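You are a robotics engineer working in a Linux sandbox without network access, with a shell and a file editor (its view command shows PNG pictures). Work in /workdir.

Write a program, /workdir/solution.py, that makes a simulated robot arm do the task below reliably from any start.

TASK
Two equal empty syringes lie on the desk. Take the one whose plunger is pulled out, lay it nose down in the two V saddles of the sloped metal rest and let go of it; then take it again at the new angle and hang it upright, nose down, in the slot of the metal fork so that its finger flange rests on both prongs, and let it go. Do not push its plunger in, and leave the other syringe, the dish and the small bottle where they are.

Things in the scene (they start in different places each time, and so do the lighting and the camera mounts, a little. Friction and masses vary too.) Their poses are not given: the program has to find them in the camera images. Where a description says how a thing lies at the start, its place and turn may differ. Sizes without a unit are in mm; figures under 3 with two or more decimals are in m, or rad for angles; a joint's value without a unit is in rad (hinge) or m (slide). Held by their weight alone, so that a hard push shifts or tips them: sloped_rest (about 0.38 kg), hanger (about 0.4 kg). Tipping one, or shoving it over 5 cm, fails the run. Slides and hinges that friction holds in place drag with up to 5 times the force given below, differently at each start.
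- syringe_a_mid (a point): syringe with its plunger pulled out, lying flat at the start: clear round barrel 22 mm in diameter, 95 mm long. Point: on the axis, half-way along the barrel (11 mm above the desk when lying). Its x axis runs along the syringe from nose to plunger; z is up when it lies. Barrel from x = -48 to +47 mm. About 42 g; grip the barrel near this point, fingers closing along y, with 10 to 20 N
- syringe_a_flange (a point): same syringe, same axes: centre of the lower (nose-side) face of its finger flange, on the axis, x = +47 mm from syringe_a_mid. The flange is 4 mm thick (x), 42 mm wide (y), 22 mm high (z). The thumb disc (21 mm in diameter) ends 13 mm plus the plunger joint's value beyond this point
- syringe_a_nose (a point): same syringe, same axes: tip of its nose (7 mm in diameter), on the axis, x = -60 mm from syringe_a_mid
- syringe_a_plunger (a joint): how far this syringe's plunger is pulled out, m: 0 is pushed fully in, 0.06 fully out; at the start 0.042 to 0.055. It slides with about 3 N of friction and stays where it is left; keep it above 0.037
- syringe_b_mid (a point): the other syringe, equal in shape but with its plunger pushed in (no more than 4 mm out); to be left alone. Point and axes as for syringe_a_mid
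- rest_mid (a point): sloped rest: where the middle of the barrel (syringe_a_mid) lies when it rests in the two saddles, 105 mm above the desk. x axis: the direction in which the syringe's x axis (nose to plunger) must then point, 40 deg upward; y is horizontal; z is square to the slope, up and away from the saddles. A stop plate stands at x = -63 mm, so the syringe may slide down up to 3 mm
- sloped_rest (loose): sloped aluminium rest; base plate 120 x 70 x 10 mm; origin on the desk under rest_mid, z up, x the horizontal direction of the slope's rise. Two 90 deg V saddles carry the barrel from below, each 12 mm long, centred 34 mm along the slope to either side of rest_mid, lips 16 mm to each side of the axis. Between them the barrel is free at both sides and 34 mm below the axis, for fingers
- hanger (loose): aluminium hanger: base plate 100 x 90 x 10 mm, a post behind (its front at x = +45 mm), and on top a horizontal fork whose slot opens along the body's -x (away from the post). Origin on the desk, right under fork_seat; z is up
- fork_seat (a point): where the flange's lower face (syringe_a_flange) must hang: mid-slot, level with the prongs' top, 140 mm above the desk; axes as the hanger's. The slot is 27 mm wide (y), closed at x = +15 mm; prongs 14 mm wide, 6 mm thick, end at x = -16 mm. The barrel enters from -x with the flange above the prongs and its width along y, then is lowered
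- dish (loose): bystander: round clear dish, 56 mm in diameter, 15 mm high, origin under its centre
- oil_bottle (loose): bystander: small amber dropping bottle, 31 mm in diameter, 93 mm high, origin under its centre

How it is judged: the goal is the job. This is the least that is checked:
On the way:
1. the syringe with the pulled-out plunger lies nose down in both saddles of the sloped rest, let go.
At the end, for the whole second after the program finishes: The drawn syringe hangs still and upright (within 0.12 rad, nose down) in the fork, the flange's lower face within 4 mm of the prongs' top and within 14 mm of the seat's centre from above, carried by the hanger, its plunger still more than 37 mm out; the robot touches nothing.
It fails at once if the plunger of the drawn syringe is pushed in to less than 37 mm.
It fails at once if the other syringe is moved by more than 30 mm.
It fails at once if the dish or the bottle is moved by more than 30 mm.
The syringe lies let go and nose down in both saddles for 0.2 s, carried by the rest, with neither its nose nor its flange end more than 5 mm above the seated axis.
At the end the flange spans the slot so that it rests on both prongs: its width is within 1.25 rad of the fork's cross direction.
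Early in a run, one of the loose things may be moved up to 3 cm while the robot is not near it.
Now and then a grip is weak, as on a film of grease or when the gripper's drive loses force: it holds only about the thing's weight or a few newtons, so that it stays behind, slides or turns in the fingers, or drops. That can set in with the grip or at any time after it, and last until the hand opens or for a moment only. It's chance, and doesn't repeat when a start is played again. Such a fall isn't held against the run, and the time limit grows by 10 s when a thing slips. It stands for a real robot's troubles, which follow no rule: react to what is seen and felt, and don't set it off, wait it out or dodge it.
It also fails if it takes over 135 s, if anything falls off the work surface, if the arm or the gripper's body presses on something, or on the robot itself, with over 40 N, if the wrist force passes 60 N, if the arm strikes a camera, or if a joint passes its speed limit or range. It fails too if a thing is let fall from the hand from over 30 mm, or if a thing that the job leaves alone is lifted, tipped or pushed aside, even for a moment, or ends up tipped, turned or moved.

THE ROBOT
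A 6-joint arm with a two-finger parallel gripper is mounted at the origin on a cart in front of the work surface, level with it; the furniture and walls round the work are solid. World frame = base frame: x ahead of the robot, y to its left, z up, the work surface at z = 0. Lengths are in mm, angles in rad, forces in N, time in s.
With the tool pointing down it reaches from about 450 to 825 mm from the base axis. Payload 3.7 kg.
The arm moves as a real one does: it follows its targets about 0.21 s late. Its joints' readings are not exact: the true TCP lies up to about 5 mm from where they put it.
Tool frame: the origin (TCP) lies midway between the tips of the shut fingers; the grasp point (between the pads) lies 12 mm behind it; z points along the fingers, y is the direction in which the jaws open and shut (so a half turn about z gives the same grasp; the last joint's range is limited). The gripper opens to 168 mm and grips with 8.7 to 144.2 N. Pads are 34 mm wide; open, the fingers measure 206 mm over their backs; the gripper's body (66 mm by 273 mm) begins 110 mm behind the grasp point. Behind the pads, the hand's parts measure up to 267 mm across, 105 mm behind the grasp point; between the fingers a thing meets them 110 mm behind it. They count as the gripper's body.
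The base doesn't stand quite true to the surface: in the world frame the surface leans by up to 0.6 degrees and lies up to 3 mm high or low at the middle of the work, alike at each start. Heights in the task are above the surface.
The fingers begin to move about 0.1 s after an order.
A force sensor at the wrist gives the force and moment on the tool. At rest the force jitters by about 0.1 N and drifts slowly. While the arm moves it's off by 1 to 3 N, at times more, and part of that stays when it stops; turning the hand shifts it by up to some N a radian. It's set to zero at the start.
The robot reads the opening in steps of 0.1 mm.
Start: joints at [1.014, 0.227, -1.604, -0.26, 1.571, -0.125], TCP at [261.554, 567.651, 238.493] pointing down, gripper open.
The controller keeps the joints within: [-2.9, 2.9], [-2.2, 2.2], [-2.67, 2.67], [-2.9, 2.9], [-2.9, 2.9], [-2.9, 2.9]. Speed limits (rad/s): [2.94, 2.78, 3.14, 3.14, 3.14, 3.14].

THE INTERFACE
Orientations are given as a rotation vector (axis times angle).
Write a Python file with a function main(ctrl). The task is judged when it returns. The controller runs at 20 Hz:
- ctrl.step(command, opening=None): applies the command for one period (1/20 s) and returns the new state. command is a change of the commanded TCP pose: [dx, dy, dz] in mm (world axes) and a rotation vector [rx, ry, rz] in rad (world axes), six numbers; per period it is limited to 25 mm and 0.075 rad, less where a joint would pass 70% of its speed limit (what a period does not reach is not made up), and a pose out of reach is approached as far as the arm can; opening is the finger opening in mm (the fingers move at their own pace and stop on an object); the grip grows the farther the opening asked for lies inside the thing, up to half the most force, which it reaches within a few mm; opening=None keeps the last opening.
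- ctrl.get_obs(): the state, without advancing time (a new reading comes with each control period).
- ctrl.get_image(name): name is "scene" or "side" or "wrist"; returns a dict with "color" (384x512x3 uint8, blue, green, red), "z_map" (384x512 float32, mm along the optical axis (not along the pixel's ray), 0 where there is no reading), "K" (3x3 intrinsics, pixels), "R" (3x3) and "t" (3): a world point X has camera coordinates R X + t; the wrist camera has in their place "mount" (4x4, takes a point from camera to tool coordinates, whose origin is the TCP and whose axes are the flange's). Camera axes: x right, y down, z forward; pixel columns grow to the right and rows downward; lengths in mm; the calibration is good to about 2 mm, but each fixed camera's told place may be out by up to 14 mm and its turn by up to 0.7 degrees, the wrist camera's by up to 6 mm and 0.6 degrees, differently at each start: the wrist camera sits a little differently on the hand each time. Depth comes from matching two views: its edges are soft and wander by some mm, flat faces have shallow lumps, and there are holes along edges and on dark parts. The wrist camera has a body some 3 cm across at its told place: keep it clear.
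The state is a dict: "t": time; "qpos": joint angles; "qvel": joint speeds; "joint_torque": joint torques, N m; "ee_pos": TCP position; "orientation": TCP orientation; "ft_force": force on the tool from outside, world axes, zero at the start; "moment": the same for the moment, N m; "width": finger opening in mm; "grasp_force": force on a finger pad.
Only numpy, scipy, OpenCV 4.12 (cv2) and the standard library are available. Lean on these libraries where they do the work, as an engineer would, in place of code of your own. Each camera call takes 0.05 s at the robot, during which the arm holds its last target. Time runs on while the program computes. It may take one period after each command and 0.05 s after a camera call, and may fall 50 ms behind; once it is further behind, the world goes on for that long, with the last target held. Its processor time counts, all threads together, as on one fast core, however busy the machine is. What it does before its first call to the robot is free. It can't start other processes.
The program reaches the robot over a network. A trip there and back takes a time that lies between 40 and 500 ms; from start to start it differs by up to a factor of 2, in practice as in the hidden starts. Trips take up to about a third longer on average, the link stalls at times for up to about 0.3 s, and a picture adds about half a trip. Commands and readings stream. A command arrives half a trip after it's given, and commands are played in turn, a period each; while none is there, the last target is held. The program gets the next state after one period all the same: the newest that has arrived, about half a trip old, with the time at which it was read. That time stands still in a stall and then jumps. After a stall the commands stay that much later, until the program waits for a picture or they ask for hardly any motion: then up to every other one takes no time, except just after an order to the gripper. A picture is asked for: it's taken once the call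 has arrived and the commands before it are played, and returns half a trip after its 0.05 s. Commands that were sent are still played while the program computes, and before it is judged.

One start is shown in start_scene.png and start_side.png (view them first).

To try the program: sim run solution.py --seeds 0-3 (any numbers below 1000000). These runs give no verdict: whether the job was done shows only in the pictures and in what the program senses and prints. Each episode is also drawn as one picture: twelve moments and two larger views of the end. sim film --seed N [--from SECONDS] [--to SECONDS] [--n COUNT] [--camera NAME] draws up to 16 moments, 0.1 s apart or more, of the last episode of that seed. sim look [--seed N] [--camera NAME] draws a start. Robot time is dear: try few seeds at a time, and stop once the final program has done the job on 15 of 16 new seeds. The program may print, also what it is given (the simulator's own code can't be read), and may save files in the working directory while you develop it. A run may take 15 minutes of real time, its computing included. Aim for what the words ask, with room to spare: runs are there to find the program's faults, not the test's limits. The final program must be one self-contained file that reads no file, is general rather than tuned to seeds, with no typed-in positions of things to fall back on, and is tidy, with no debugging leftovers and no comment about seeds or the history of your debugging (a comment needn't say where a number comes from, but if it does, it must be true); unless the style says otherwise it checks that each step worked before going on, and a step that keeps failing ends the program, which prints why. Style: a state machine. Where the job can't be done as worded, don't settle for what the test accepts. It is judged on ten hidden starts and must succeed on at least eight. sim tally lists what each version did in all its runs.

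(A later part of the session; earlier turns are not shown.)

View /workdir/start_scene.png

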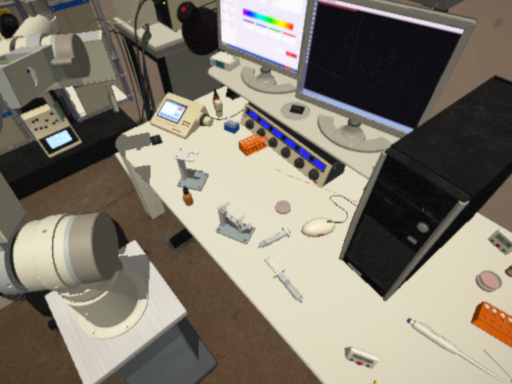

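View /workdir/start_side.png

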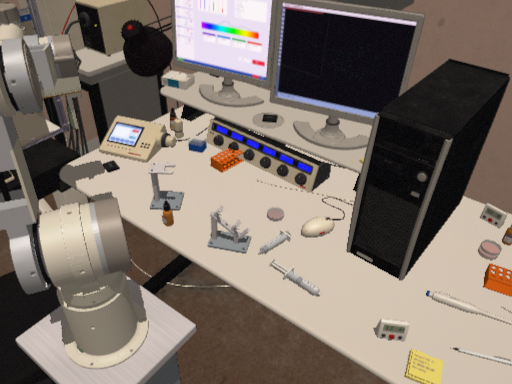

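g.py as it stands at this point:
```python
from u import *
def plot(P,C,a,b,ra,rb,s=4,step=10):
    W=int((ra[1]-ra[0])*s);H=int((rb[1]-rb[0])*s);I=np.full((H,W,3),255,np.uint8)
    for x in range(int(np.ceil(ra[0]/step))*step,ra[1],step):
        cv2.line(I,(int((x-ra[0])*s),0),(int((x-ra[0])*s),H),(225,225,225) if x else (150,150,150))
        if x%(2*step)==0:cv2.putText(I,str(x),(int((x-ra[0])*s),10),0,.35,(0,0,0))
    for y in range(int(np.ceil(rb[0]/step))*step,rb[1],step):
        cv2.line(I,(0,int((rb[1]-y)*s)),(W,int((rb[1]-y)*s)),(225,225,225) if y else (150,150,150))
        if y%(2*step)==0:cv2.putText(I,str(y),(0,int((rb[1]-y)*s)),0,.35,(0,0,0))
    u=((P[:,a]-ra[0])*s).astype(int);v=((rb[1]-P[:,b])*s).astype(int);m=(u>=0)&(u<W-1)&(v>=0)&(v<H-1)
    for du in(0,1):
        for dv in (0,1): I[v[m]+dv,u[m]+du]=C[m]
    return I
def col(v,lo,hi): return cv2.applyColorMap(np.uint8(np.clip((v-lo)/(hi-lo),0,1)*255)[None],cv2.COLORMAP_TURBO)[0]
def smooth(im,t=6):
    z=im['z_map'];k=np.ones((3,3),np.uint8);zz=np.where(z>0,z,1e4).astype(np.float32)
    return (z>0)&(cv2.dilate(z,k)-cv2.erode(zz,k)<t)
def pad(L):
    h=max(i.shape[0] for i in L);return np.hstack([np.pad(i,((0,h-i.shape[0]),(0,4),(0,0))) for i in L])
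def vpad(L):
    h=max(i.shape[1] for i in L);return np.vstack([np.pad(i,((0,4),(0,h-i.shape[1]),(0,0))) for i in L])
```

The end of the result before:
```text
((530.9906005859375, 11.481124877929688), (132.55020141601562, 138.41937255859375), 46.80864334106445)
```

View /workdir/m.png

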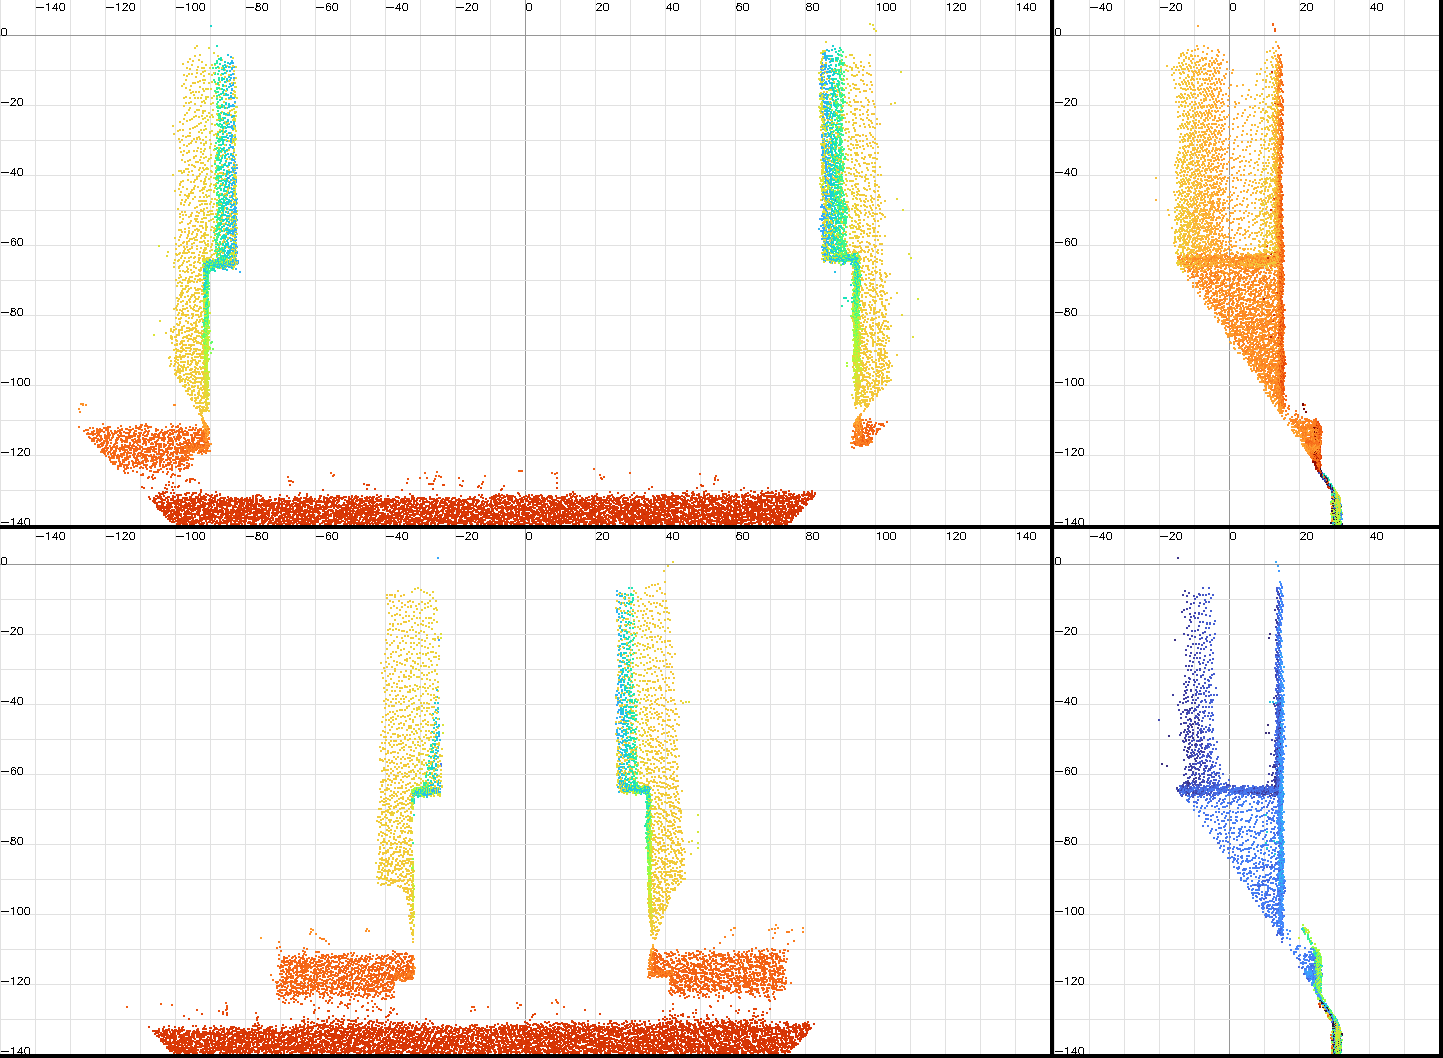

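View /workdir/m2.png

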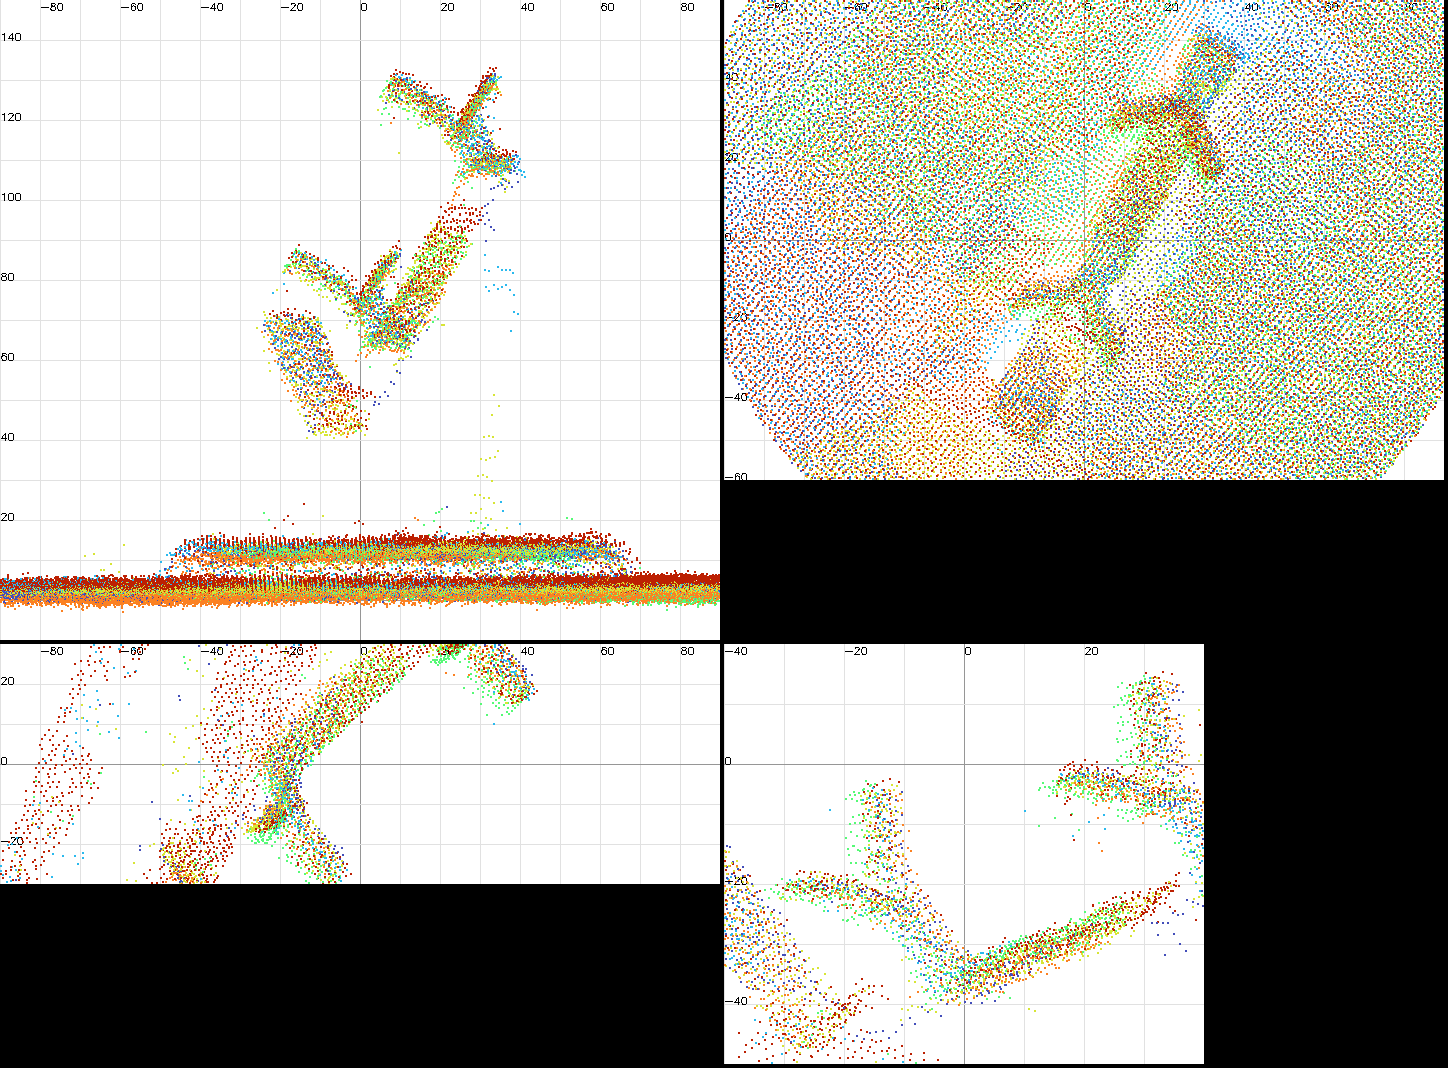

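```bash
cd /workdir; cat > g2.py <<'E'
from g import *
log,shots=pickle.load(open('data/p1.pkl','rb'))
W=[s for s in shots if s[0]=='wrist']
def get(ks,c,r=100,t=12):
  Ps=[];Cs=[]
  for k in ks:
    P,ok=cloud(W[k][1],W[k][2]);T,_=cloud(W[k][1],{'ee_pos':np.zeros(3),'orientation':np.zeros(3)})
    ok&=smooth(W[k][1],t)&(T[...,2]>5)&(np.hypot(P[...,0]-c[0],P[...,1]-c[1])<r);P=P[ok];P[:,2]-=np.median(P[P[:,2]<7,2]);Ps.append(P);Cs.append(col(np.full(ok.sum(),k),min(ks)-.5,max(ks)+.5))
  return Ps,np.vstack(Ps),np.vstack(Cs)
def rect(P,lo,hi):
  pl=P[(P[:,2]>lo)&(P[:,2]<hi)];r=cv2.minAreaRect(np.float32(pl[:,:2]));print(r);return r
Ps,P,C=get((4,5,6,7,8,9),(525,20),85)
(cx,cy),_,a=rect(Ps[1],7,12);a=a+90 if a<45 else a
P=(P-[cx,cy,0])@Rot.from_euler('z',a,degrees=True).as_matrix()
S=(P-[0,0,105])@Rot.from_euler('y',-40,degrees=True).as_matrix()
m=P[:,2]>14;m2=P[:,2]>7
cv2.imwrite('m2.png',vpad([pad([plot(P,C,0,2,(-90,90),(-10,150)),plot(P[m2],C[m2],0,1,(-90,90),(-60,60))]),pad([plot(S[m],C[m],0,1,(-90,90),(-30,30)),plot(S[m],C[m],1,2,(-40,40),(-50,20),6)]),plot(S[m],C[m],0,2,(-90,90),(-60,20))]))
Ps,P,C=get((0,1,2,4,6,7,8),(520,300),90)
(cx,cy),_,a=rect(Ps[1],130,150);a=a+90
P=(P-[cx,cy,0])@Rot.from_euler('z',a,degrees=True).as_matrix()
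m=P[:,2]>130;m2=(P[:,2]>7)&~m
R1=pad([plot(P,C,0,2,(-80,80),(-10,150),3),plot(P[m],C[m],0,1,(-60,60),(-60,60)),plot(P[m2],C[m2],0,1,(-80,80),(-70,70),3)])
Ps,P,C=get((10,11),(460,-240),110,20)
(cx,cy),_,a=rect(Ps[1],10,26)
P=(P-[cx,cy,0])@Rot.from_euler('z',a,degrees=True).as_matrix();m=P[:,2]>3
cv2.imwrite('m.png',vpad([R1,pad([plot(P[m],col(P[m,2],0,25),0,1,(-100,100),(-30,30),5),plot(P,C,1,2,(-30,30),(-5,30),7)]),plot(P,C,0,2,(-100,100),(-5,30),5)]))
E
python3 g2.py
```

View /workdir/m.png

View /workdir/m2.png

```text
((536.2457885742188, 16.531631469726562), (69.78657531738281, 124.62018585205078), 18.462257385253906)
((519.9337158203125, 296.9255065917969), (56.43008804321289, 75.95932006835938), 36.328033447265625)
((458.1642150878906, -245.43093872070312), (158.32452392578125, 140.2210693359375), 78.0018081665039)
```

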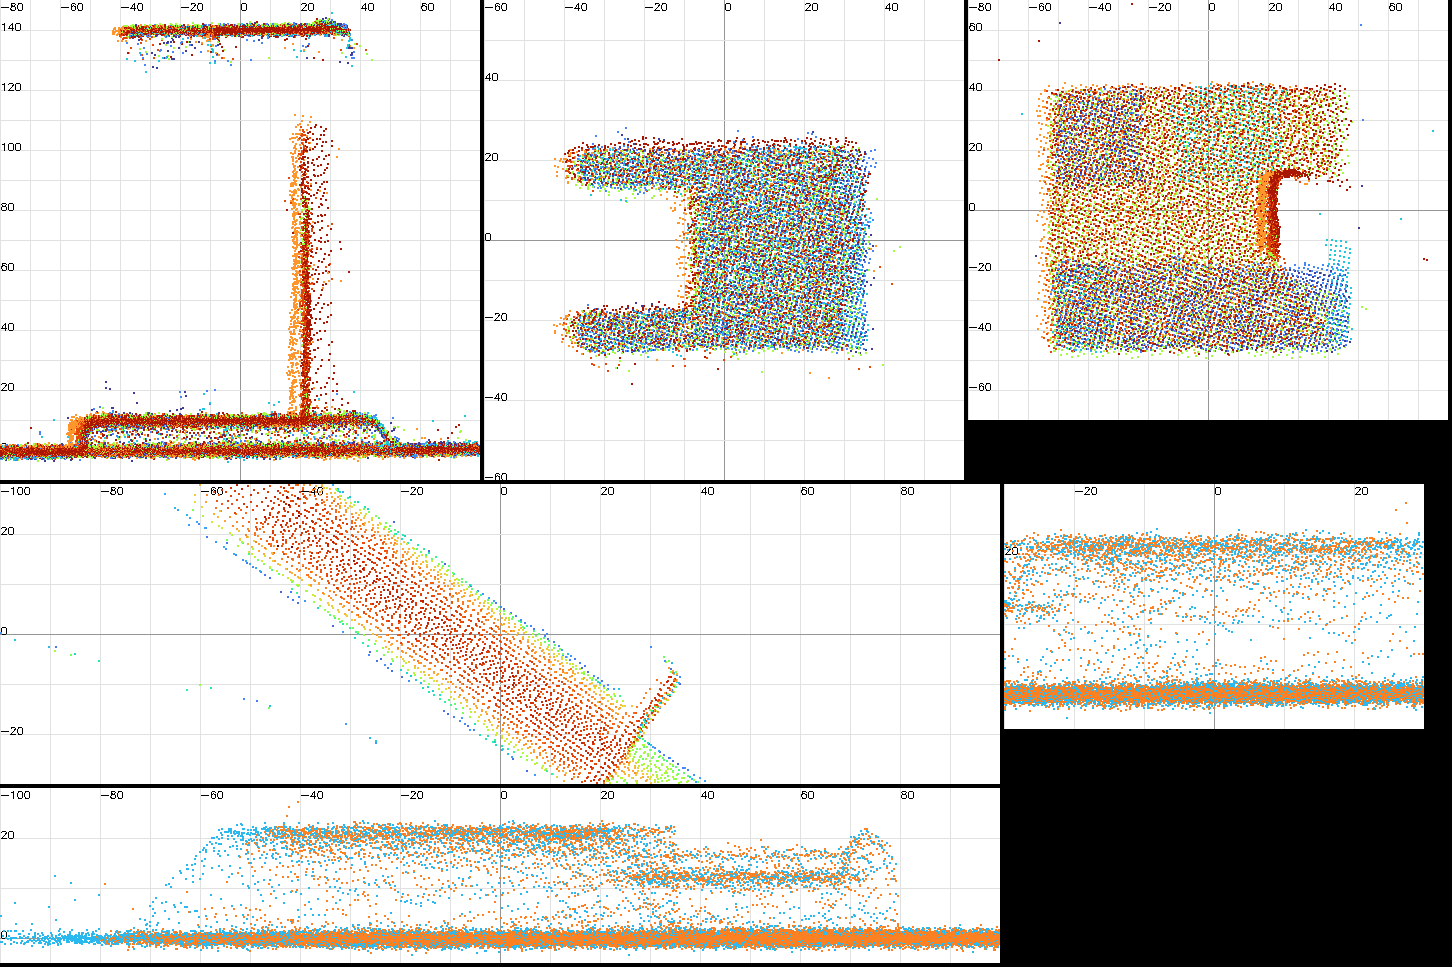

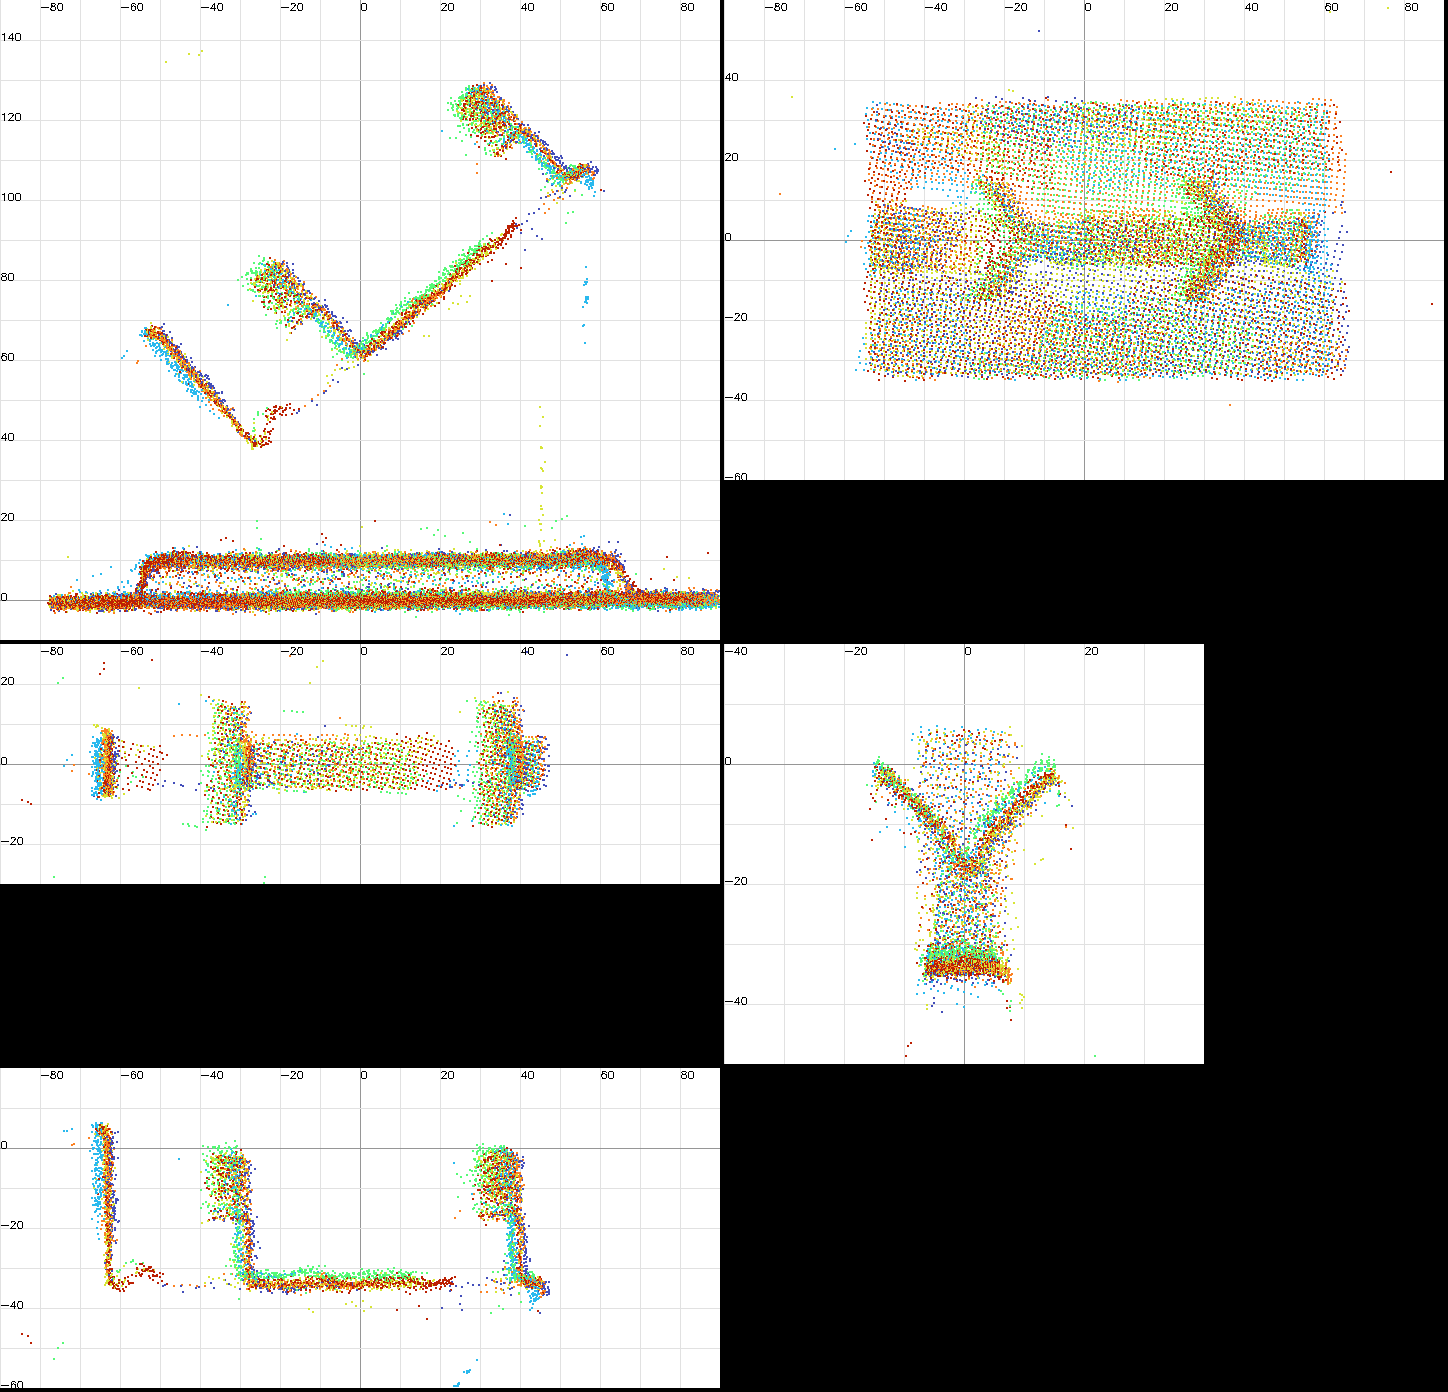

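```bash
cd /workdir; cat > p2.py <<'E'
import numpy as np, pickle, os
from scipy.spatial.transform import Rotation as Rot
TOUCH=False
def pose(yaw,tilt=0,roll=0):
    return Rot.from_euler('z',yaw,degrees=True)*Rot.from_euler('x',180,degrees=True)*Rot.from_euler('y',tilt,degrees=True)*Rot.from_euler('x',roll,degrees=True)
def main(ctrl):
    o=ctrl.get_obs(); S={'p':o['ee_pos'].copy(),'R':Rot.from_rotvec(o['orientation'])}
    log=[];shots=[]
    def st(c,op=None):
        o=ctrl.step(c,op);log.append((o,S['p'].copy(),S['R'].as_rotvec(),op));return o
    def move(p,R,op=None):
        p=np.array(p,float);dp=p-S['p'];dr=(R*S['R'].inv()).as_rotvec()
        n=int(max(np.linalg.norm(dp)/13,np.linalg.norm(dr)/.04,8))+4
        s=np.diff((1-np.cos(np.linspace(0,np.pi,n+1)))/2)
        for k in s:
            S['p']=S['p']+dp*k;S['R']=Rot.from_rotvec(dr*k)*S['R']
            st(np.r_[dp*k,dr*k],op)
        for i in range(10): o=st(np.zeros(6))
    def shot(n='wrist'):
        im=ctrl.get_image(n);o=ctrl.get_obs();shots.append((n,im,o))
    shot('scene');shot()
    if TOUCH:
        move([360,470,15],pose(80),50);shot()
        f0=st(np.zeros(6))['ft_force']
        for i in range(200):
            S['p'][2]-=.12;o=st([0,0,-.12,0,0,0])
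            if o['ft_force'][2]-f0[2]>3:break
        for i in range(10): o=st(np.zeros(6))
        for l in log[-40:]:print(round(l[0]['t'],2),l[0]['ee_pos'][2].round(2),l[1][2].round(2),l[0]['ft_force'].round(1))
        shot();move([360,470,250],pose(60))
    move([470,190,280],pose(0),50);shot()
    move([470,-130,260],pose(0));shot()
    n='data/s_%04x.pkl'%int.from_bytes(os.urandom(2),'big');print(n)
    pickle.dump((log,shots),open(n,'wb'))
E
sed 's/TOUCH=False/TOUCH=True/' p2.py > p3.py; sim run p3.py --seeds 1-2; sim run p2.py --seeds 3-10
```

```text
seed 1: stopped at 10.19 s: the force at the wrist passed 60 N (10.19 s)
  peaks (forces smoothed over 0.04 s; joint_speed as a share of its limit): {'wrist_N': 60.67, 'joint_speed': 0.28}
seed 2: stopped at 9.92 s: the force at the wrist passed 60 N (9.92 s)
  peaks (forces smoothed over 0.04 s; joint_speed as a share of its limit): {'wrist_N': 60.71, 'joint_speed': 0.28}
seed 1 drawn, picture: /workdir/pics/film_4_1.png
seed 2 drawn, picture: /workdir/pics/film_4_2.png
2 run
seed 3: ran (7.8 s)
  peaks (forces smoothed over 0.04 s; joint_speed as a share of its limit): {'wrist_N': 1.91, 'joint_speed': 0.25}
  printed:
    data/s_470d.pkl
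seed 4: ran (7.75 s)
  peaks (forces smoothed over 0.04 s; joint_speed as a share of its limit): {'wrist_N': 1.9, 'joint_speed': 0.25}
  printed:
    data/s_1b08.pkl
seed 5: ran (7.77 s)
  peaks (forces smoothed over 0.04 s; joint_speed as a share of its limit): {'wrist_N': 1.85, 'joint_speed': 0.25}
  printed:
    data/s_ee74.pkl
seed 6: ran (7.67 s)
  peaks (forces smoothed over 0.04 s; joint_speed as a share of its limit): {'wrist_N': 1.91, 'joint_speed': 0.25}
  printed:
    data/s_4045.pkl
seed 7: ran (8.19 s)
  peaks (forces smoothed over 0.04 s; joint_speed as a share of its limit): {'wrist_N': 1.89, 'joint_speed': 0.25}
  printed:
    data/s_6469.pkl
seed 8: ran (7.62 s)
  peaks (forces smoothed over 0.04 s; joint_speed as a share of its limit): {'wrist_N': 3.93, 'joint_speed': 0.25}
  printed:
    data/s_330a.pkl
seed 9: ran (8.27 s)
  peaks (forces smoothed over 0.04 s; joint_speed as a share of its limit): {'wrist_N': 1.9, 'joint_speed': 0.25}
  printed:
    data/s_a4ee.pkl
seed 10: ran (7.5 s)
  peaks (forces smoothed over 0.04 s; joint_speed as a share of its limit): {'wrist_N': 3.5, 'joint_speed': 0.25}
  printed:
    data/s_7176.pkl
seed 3 drawn, picture: /workdir/pics/film_12_3.png
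seed 4 drawn, picture: /workdir/pics/film_12_4.png
seed 5 drawn, picture: /workdir/pics/film_12_5.png
seed 6 drawn, picture: /workdir/pics/film_12_6.png
seed 7 drawn, picture: /workdir/pics/film_12_7.png
seed 8 drawn, picture: /workdir/pics/film_12_8.png
seed 9 drawn, picture: /workdir/pics/film_12_9.png
seed 10 drawn, picture: /workdir/pics/film_12_10.png
8 run
```

```bash
cd /workdir; for p in 470d:3 1b08:4 ee74:5 4045:6 6469:7 330a:8 a4ee:9 7176:10; do mv data/s_${p%:*}.pkl data/s${p#*:}.pkl; done; python3 -c "
from g import *
T=[]
for s in range(3,11):
  log,shots=pickle.load(open(f'data/s{s}.pkl','rb'))
  Ps=[];Cs=[]
  for n,im,o in shots[2:]:
    P,ok=cloud(im,o);ok&=(im['z_map']>260)&(P[...,2]>-20);Ps.append(P[ok]);Cs.append(im['color'][ok])
    print(s,o['t'],abs(o['qvel']).max().round(3),o['ee_pos'].round(1))
  print(np.max([np.linalg.norm(l[0]['ft_force']) for l in log]))
  P=np.vstack(Ps);C=np.vstack(Cs);i=np.argsort(P[:,2]);P=P[i];C=C[i];m=P[:,2]>8;C[m]=col(P[m,2],0,160)
  T.append(plot(P,C,0,1,(300,800),(-420,480),.78,50))
cv2.imwrite('m.png',vpad([pad(T[:4]),pad(T[4:])]))
"
```

View /workdir/m.png

View /workdir/pics/film_12_8.png

```text
3 3.8583 0.008 [469.9 190.6 280.2]
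3 6.3417 0.004 [ 470.1 -129.6  260.2]
2.847954187279933
4 3.8 0.006 [469.9 190.6 280.2]
4 6.2917 0.009 [ 470.1 -129.1  260.3]
3.446758649956948
5 3.875 0.007 [469.9 190.5 280.2]
5 6.3167 0.006 [ 470.1 -129.5  260.2]
3.1406213505709935
6 3.7833 0.007 [469.8 190.7 280.2]
6 6.2083 0.005 [ 470.1 -129.5  260.2]
3.415379390618284
7 4.1667 0.004 [469.9 190.5 280.2]
7 6.6667 0.005 [ 470.1 -129.4  260.2]
3.416819956114345
8 3.7417 0.01 [469.7 191.  280.2]
8 6.1583 0.006 [ 470.1 -129.4  260.2]
4.647331461413938
9 4.175 0.002 [470.  190.4 280.1]
9 6.7667 0.004 [ 470.1 -129.7  260.2]
3.5689744783640345
10 3.625 0.005 [469.8 190.7 280.2]
10 6.025 0.009 [ 470.2 -129.1  260.4]
4.351309835690942
```

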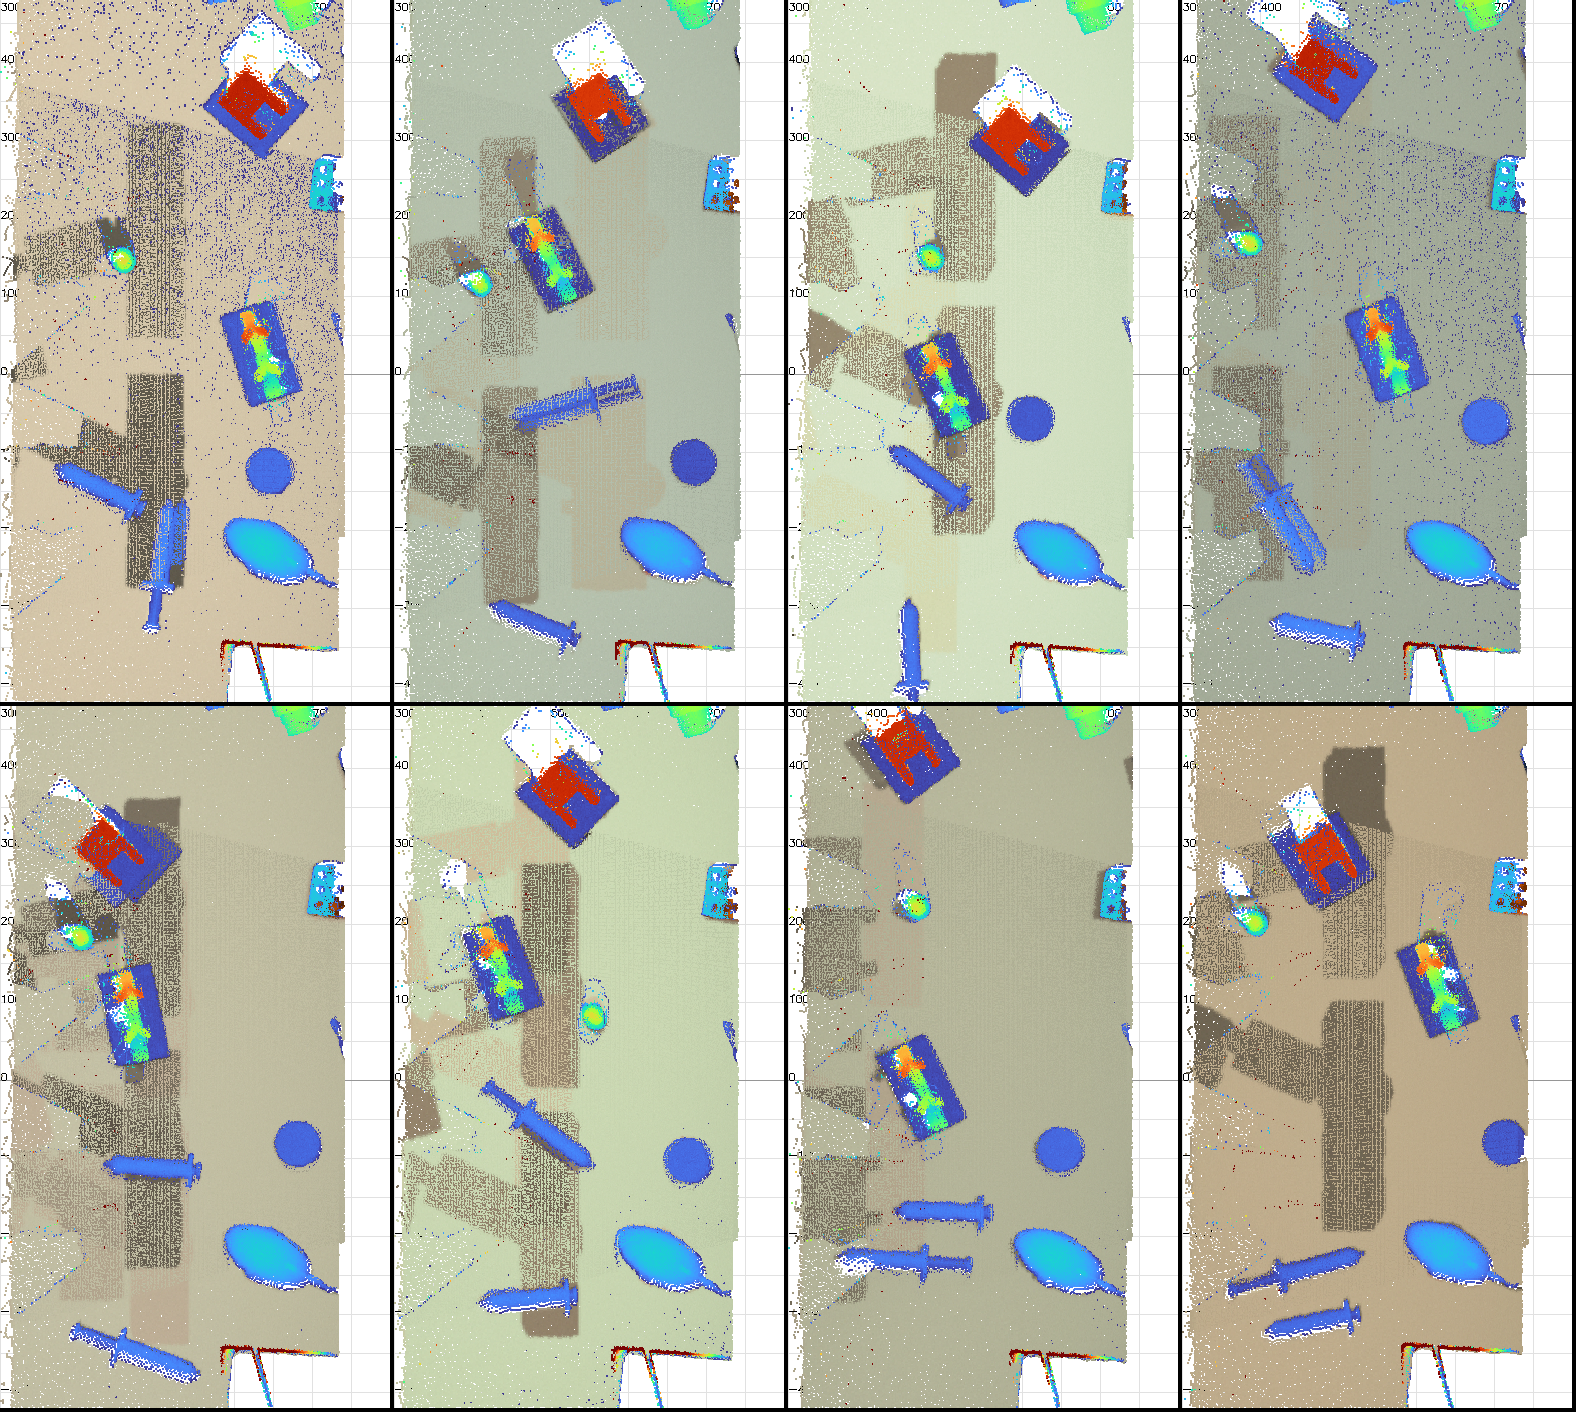

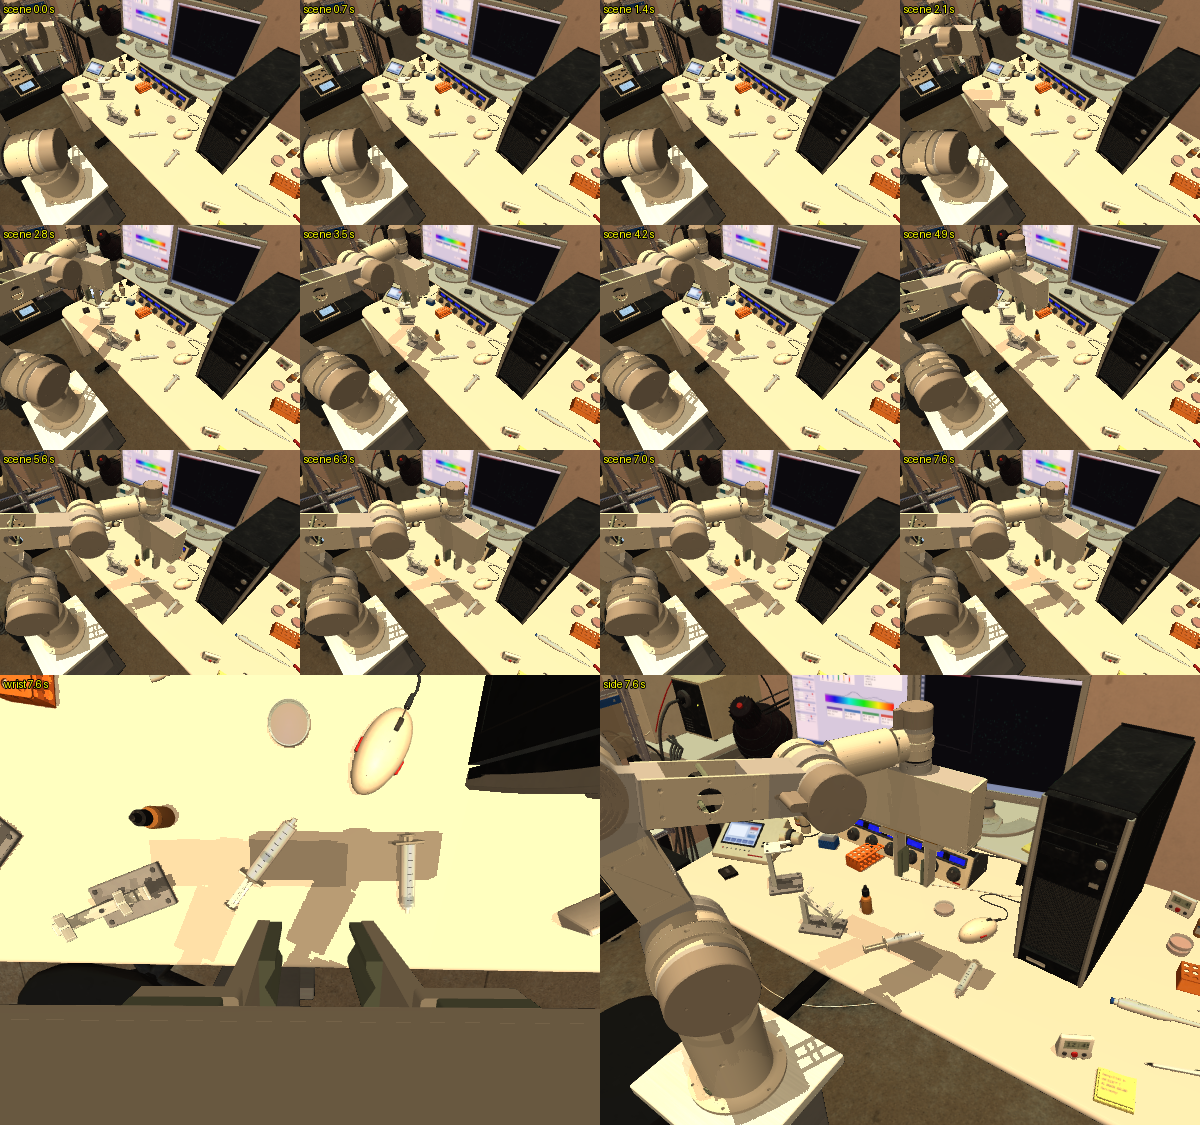

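```bash
cd /workdir; cat > g3.py <<'E'
from g import *
def frames(q):
    def T(ax,a,t):
        M=np.eye(4);M[:3,:3]=Rot.from_rotvec(np.array(ax)*a).as_matrix();M[:3,3]=t;return M
    F=[T((0,0,1),q[0],(0,0,0))]
    for ax,a,t in (((0,1,0),q[1],(0,0,309.58)),((0,-1,0),q[2],(0,0,334.6)),((0,1,0),q[3],(0,0,325.74)),((0,0,1),q[4],(0,78,230.16)),((0,-1,0),q[5],(0,0,0))):F.append(F[-1]@T(ax,a,t))
    return F
log,shots=pickle.load(open('data/p1.pkl','rb'))
S=[s for s in shots if s[0]!='wrist'];out=[]
for li,ra,rz in ((2,(-100,100),(-80,400)),(3,(-100,100),(-80,320)),(4,(-100,100),(-250,100)),(5,(-160,160),(-160,160))):
  Ps=[];Cs=[]
  for k,(n,im,o) in enumerate(S):
    P,ok=cloud(im);ok&=smooth(im,25);d=np.median(P[ok&(abs(P[...,2])<25)&(P[...,0]>320)&(P[...,0]<700)&(abs(P[...,1])<300)][:,2]);P=P[ok]-[0,0,d]
    F=frames(o['qpos'])[li];L=(P-F[:3,3])@F[:3,:3];m=(abs(L[:,0])<ra[1])&(L[:,2]>rz[0])&(L[:,2]<rz[1])&(L[:,1]>(-330 if li>3 else -150))&(L[:,1]<200)&(P[:,2]>60)
    if k>1:Ps.append(L[m]);Cs.append(col(np.full(m.sum(),k),1,8))
  P=np.vstack(Ps);C=np.vstack(Cs);out.append(pad([plot(P,C,1,2,(-330 if li>3 else -150,200),rz,1.4,20),plot(P,C,0,2,ra,rz,1.4,20)]))
cv2.imwrite('m.png',vpad([pad(out[:2]),pad(out[2:])]))
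o0={'ee_pos':np.zeros(3),'orientation':np.zeros(3)}
for s in range(3,11):
  log,shots=pickle.load(open(f'data/s{s}.pkl','rb'))
  for n,im,o in shots[1:3]:
    P,ok=cloud(im,o0);ok&=smooth(im,10)&(P[...,2]<20);P=P[ok];w=o['width']/2;x,y,z=P.T;ay=abs(y)-w
    f=lambda m,v:np.median(v[m])
    fr=(ay>10)&(ay<16)&(z>-90)&(z<-20)&(x>5); xf=f(fr,x)
    inn=(z<-72)&(z>-90)&(x<xf-3)&(ay<18)&(ay>0)
    sh=(ay>1)&(ay<7)&(z<-55)&(z>-72)&(x<xf-3)
    Pw,ok=cloud(im,o);dk=np.median(Pw[ok&(abs(Pw[...,2])<12)&(np.hypot(*(Pw[...,:2]-o['ee_pos'][:2]).transpose(2,0,1))<200)][:,2])
    print(s,'w',round(w,1),'xf %.1f'%xf,'body %.1f'%f((z<-135)&(z>-150),x),'inner %.1f %.1f'%(f(inn&(y>0),ay),f(inn&(y<0),ay)),'shoulder %.1f'%f(sh,z),'tip %.1f'%np.percentile(z[(z>-30)],97),'desk %.1f'%dk,im['mount'][:3,3].round(1),im['K'][[0,0,1],[0,2,2]].round(1))
E
python3 g3.py 2>&1 | grep -v -i -e warn -e 'ret = ' -e 'return _'
```

View /workdir/m.png

```text
3 w 84.0 xf 18.4 body 34.4 inner 8.3 8.7 shoulder -65.1 tip -7.7 desk 3.4 [  92.8  -13.1 -218.6] [269.6 253.9 190.8]
3 w 25.0 xf 18.5 body 34.4 inner 8.5 8.9 shoulder -65.6 tip -8.1 desk 5.1 [  92.8  -13.1 -218.6] [269.6 253.9 190.8]
4 w 84.0 xf 19.3 body 35.3 inner 8.2 8.9 shoulder -58.6 tip -1.6 desk -3.3 [  92.8  -13.1 -218.6] [269.6 253.9 190.8]
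4 w 25.0 xf 19.3 body 35.3 inner 8.5 8.8 shoulder -58.7 tip -1.0 desk -1.7 [  92.8  -13.1 -218.6] [269.6 253.9 190.8]
5 w 84.0 xf 22.1 body 38.1 inner 9.5 7.3 shoulder -60.5 tip -3.0 desk -0.6 [  92.7  -13.1 -218.6] [269.6 253.9 190.8]
5 w 25.0 xf 22.1 body 38.1 inner 10.2 7.4 shoulder -60.7 tip -4.7 desk 0.4 [  92.7  -13.1 -218.6] [269.6 253.9 190.8]
6 w 84.0 xf 17.2 body 33.7 inner 10.4 7.3 shoulder -66.0 tip -8.2 desk 3.6 [  92.8  -13.1 -218.6] [269.6 253.9 190.8]
6 w 25.0 xf 17.5 body 33.7 inner 10.4 7.4 shoulder -66.9 tip -9.3 desk 5.2 [  92.8  -13.1 -218.6] [269.6 253.9 190.8]
7 w 84.0 xf 17.1 body 34.0 inner 6.8 10.6 shoulder -64.4 tip -6.7 desk 2.4 [  92.8  -13.1 -218.6] [269.6 253.9 190.8]
7 w 25.0 xf 17.7 body 34.0 inner 7.0 10.7 shoulder -64.6 tip -8.0 desk 3.3 [  92.8  -13.1 -218.6] [269.6 253.9 190.8]
8 w 84.0 xf 16.0 body 32.5 inner 6.3 11.1 shoulder -64.6 tip -6.5 desk 2.6 [  92.8  -13.2 -218.6] [269.6 253.9 190.8]
8 w 25.0 xf 16.2 body 32.4 inner 6.3 11.2 shoulder -64.6 tip -6.3 desk 3.4 [  92.8  -13.2 -218.6] [269.6 253.9 190.8]
9 w 84.0 xf 17.4 body 33.4 inner 11.2 6.8 shoulder -64.0 tip -6.1 desk 1.6 [  92.7  -13.1 -218.6] [269.6 253.9 190.8]
9 w 25.0 xf 17.9 body 33.4 inner 11.0 6.5 shoulder -63.9 tip -6.8 desk 2.3 [  92.7  -13.1 -218.6] [269.6 253.9 190.8]
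10 w 84.0 xf 13.8 body 30.4 inner 4.8 12.7 shoulder -61.2 tip -2.4 desk -2.9 [  92.8  -13.1 -218.6] [269.6 253.9 190.8]
10 w 25.0 xf 14.3 body 30.4 inner 4.8 12.7 shoulder -60.5 tip -3.3 desk -1.1 [  92.8  -13.1 -218.6] [269.6 253.9 190.8]
```

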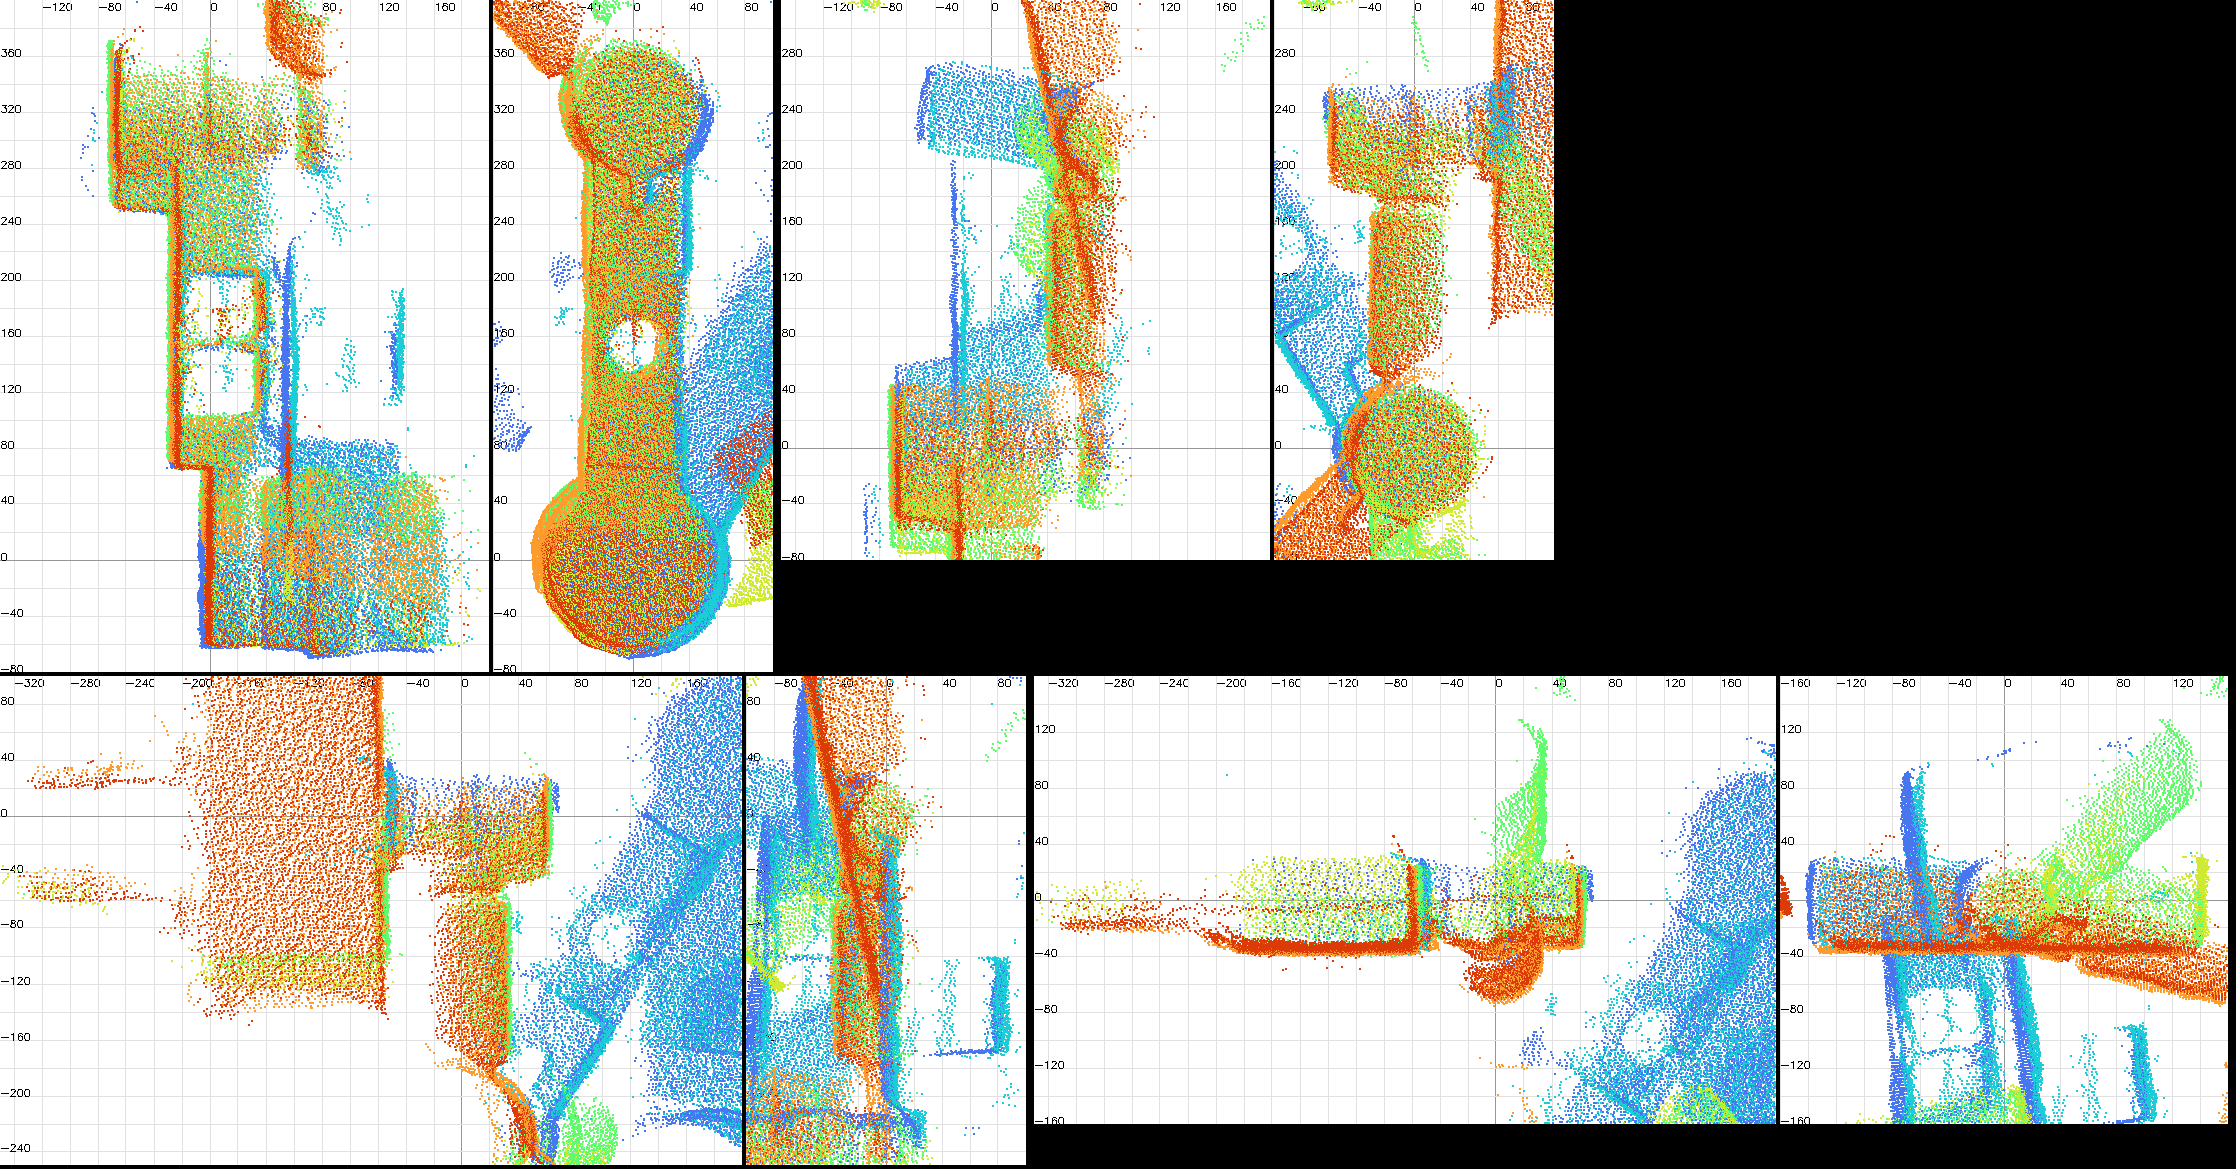

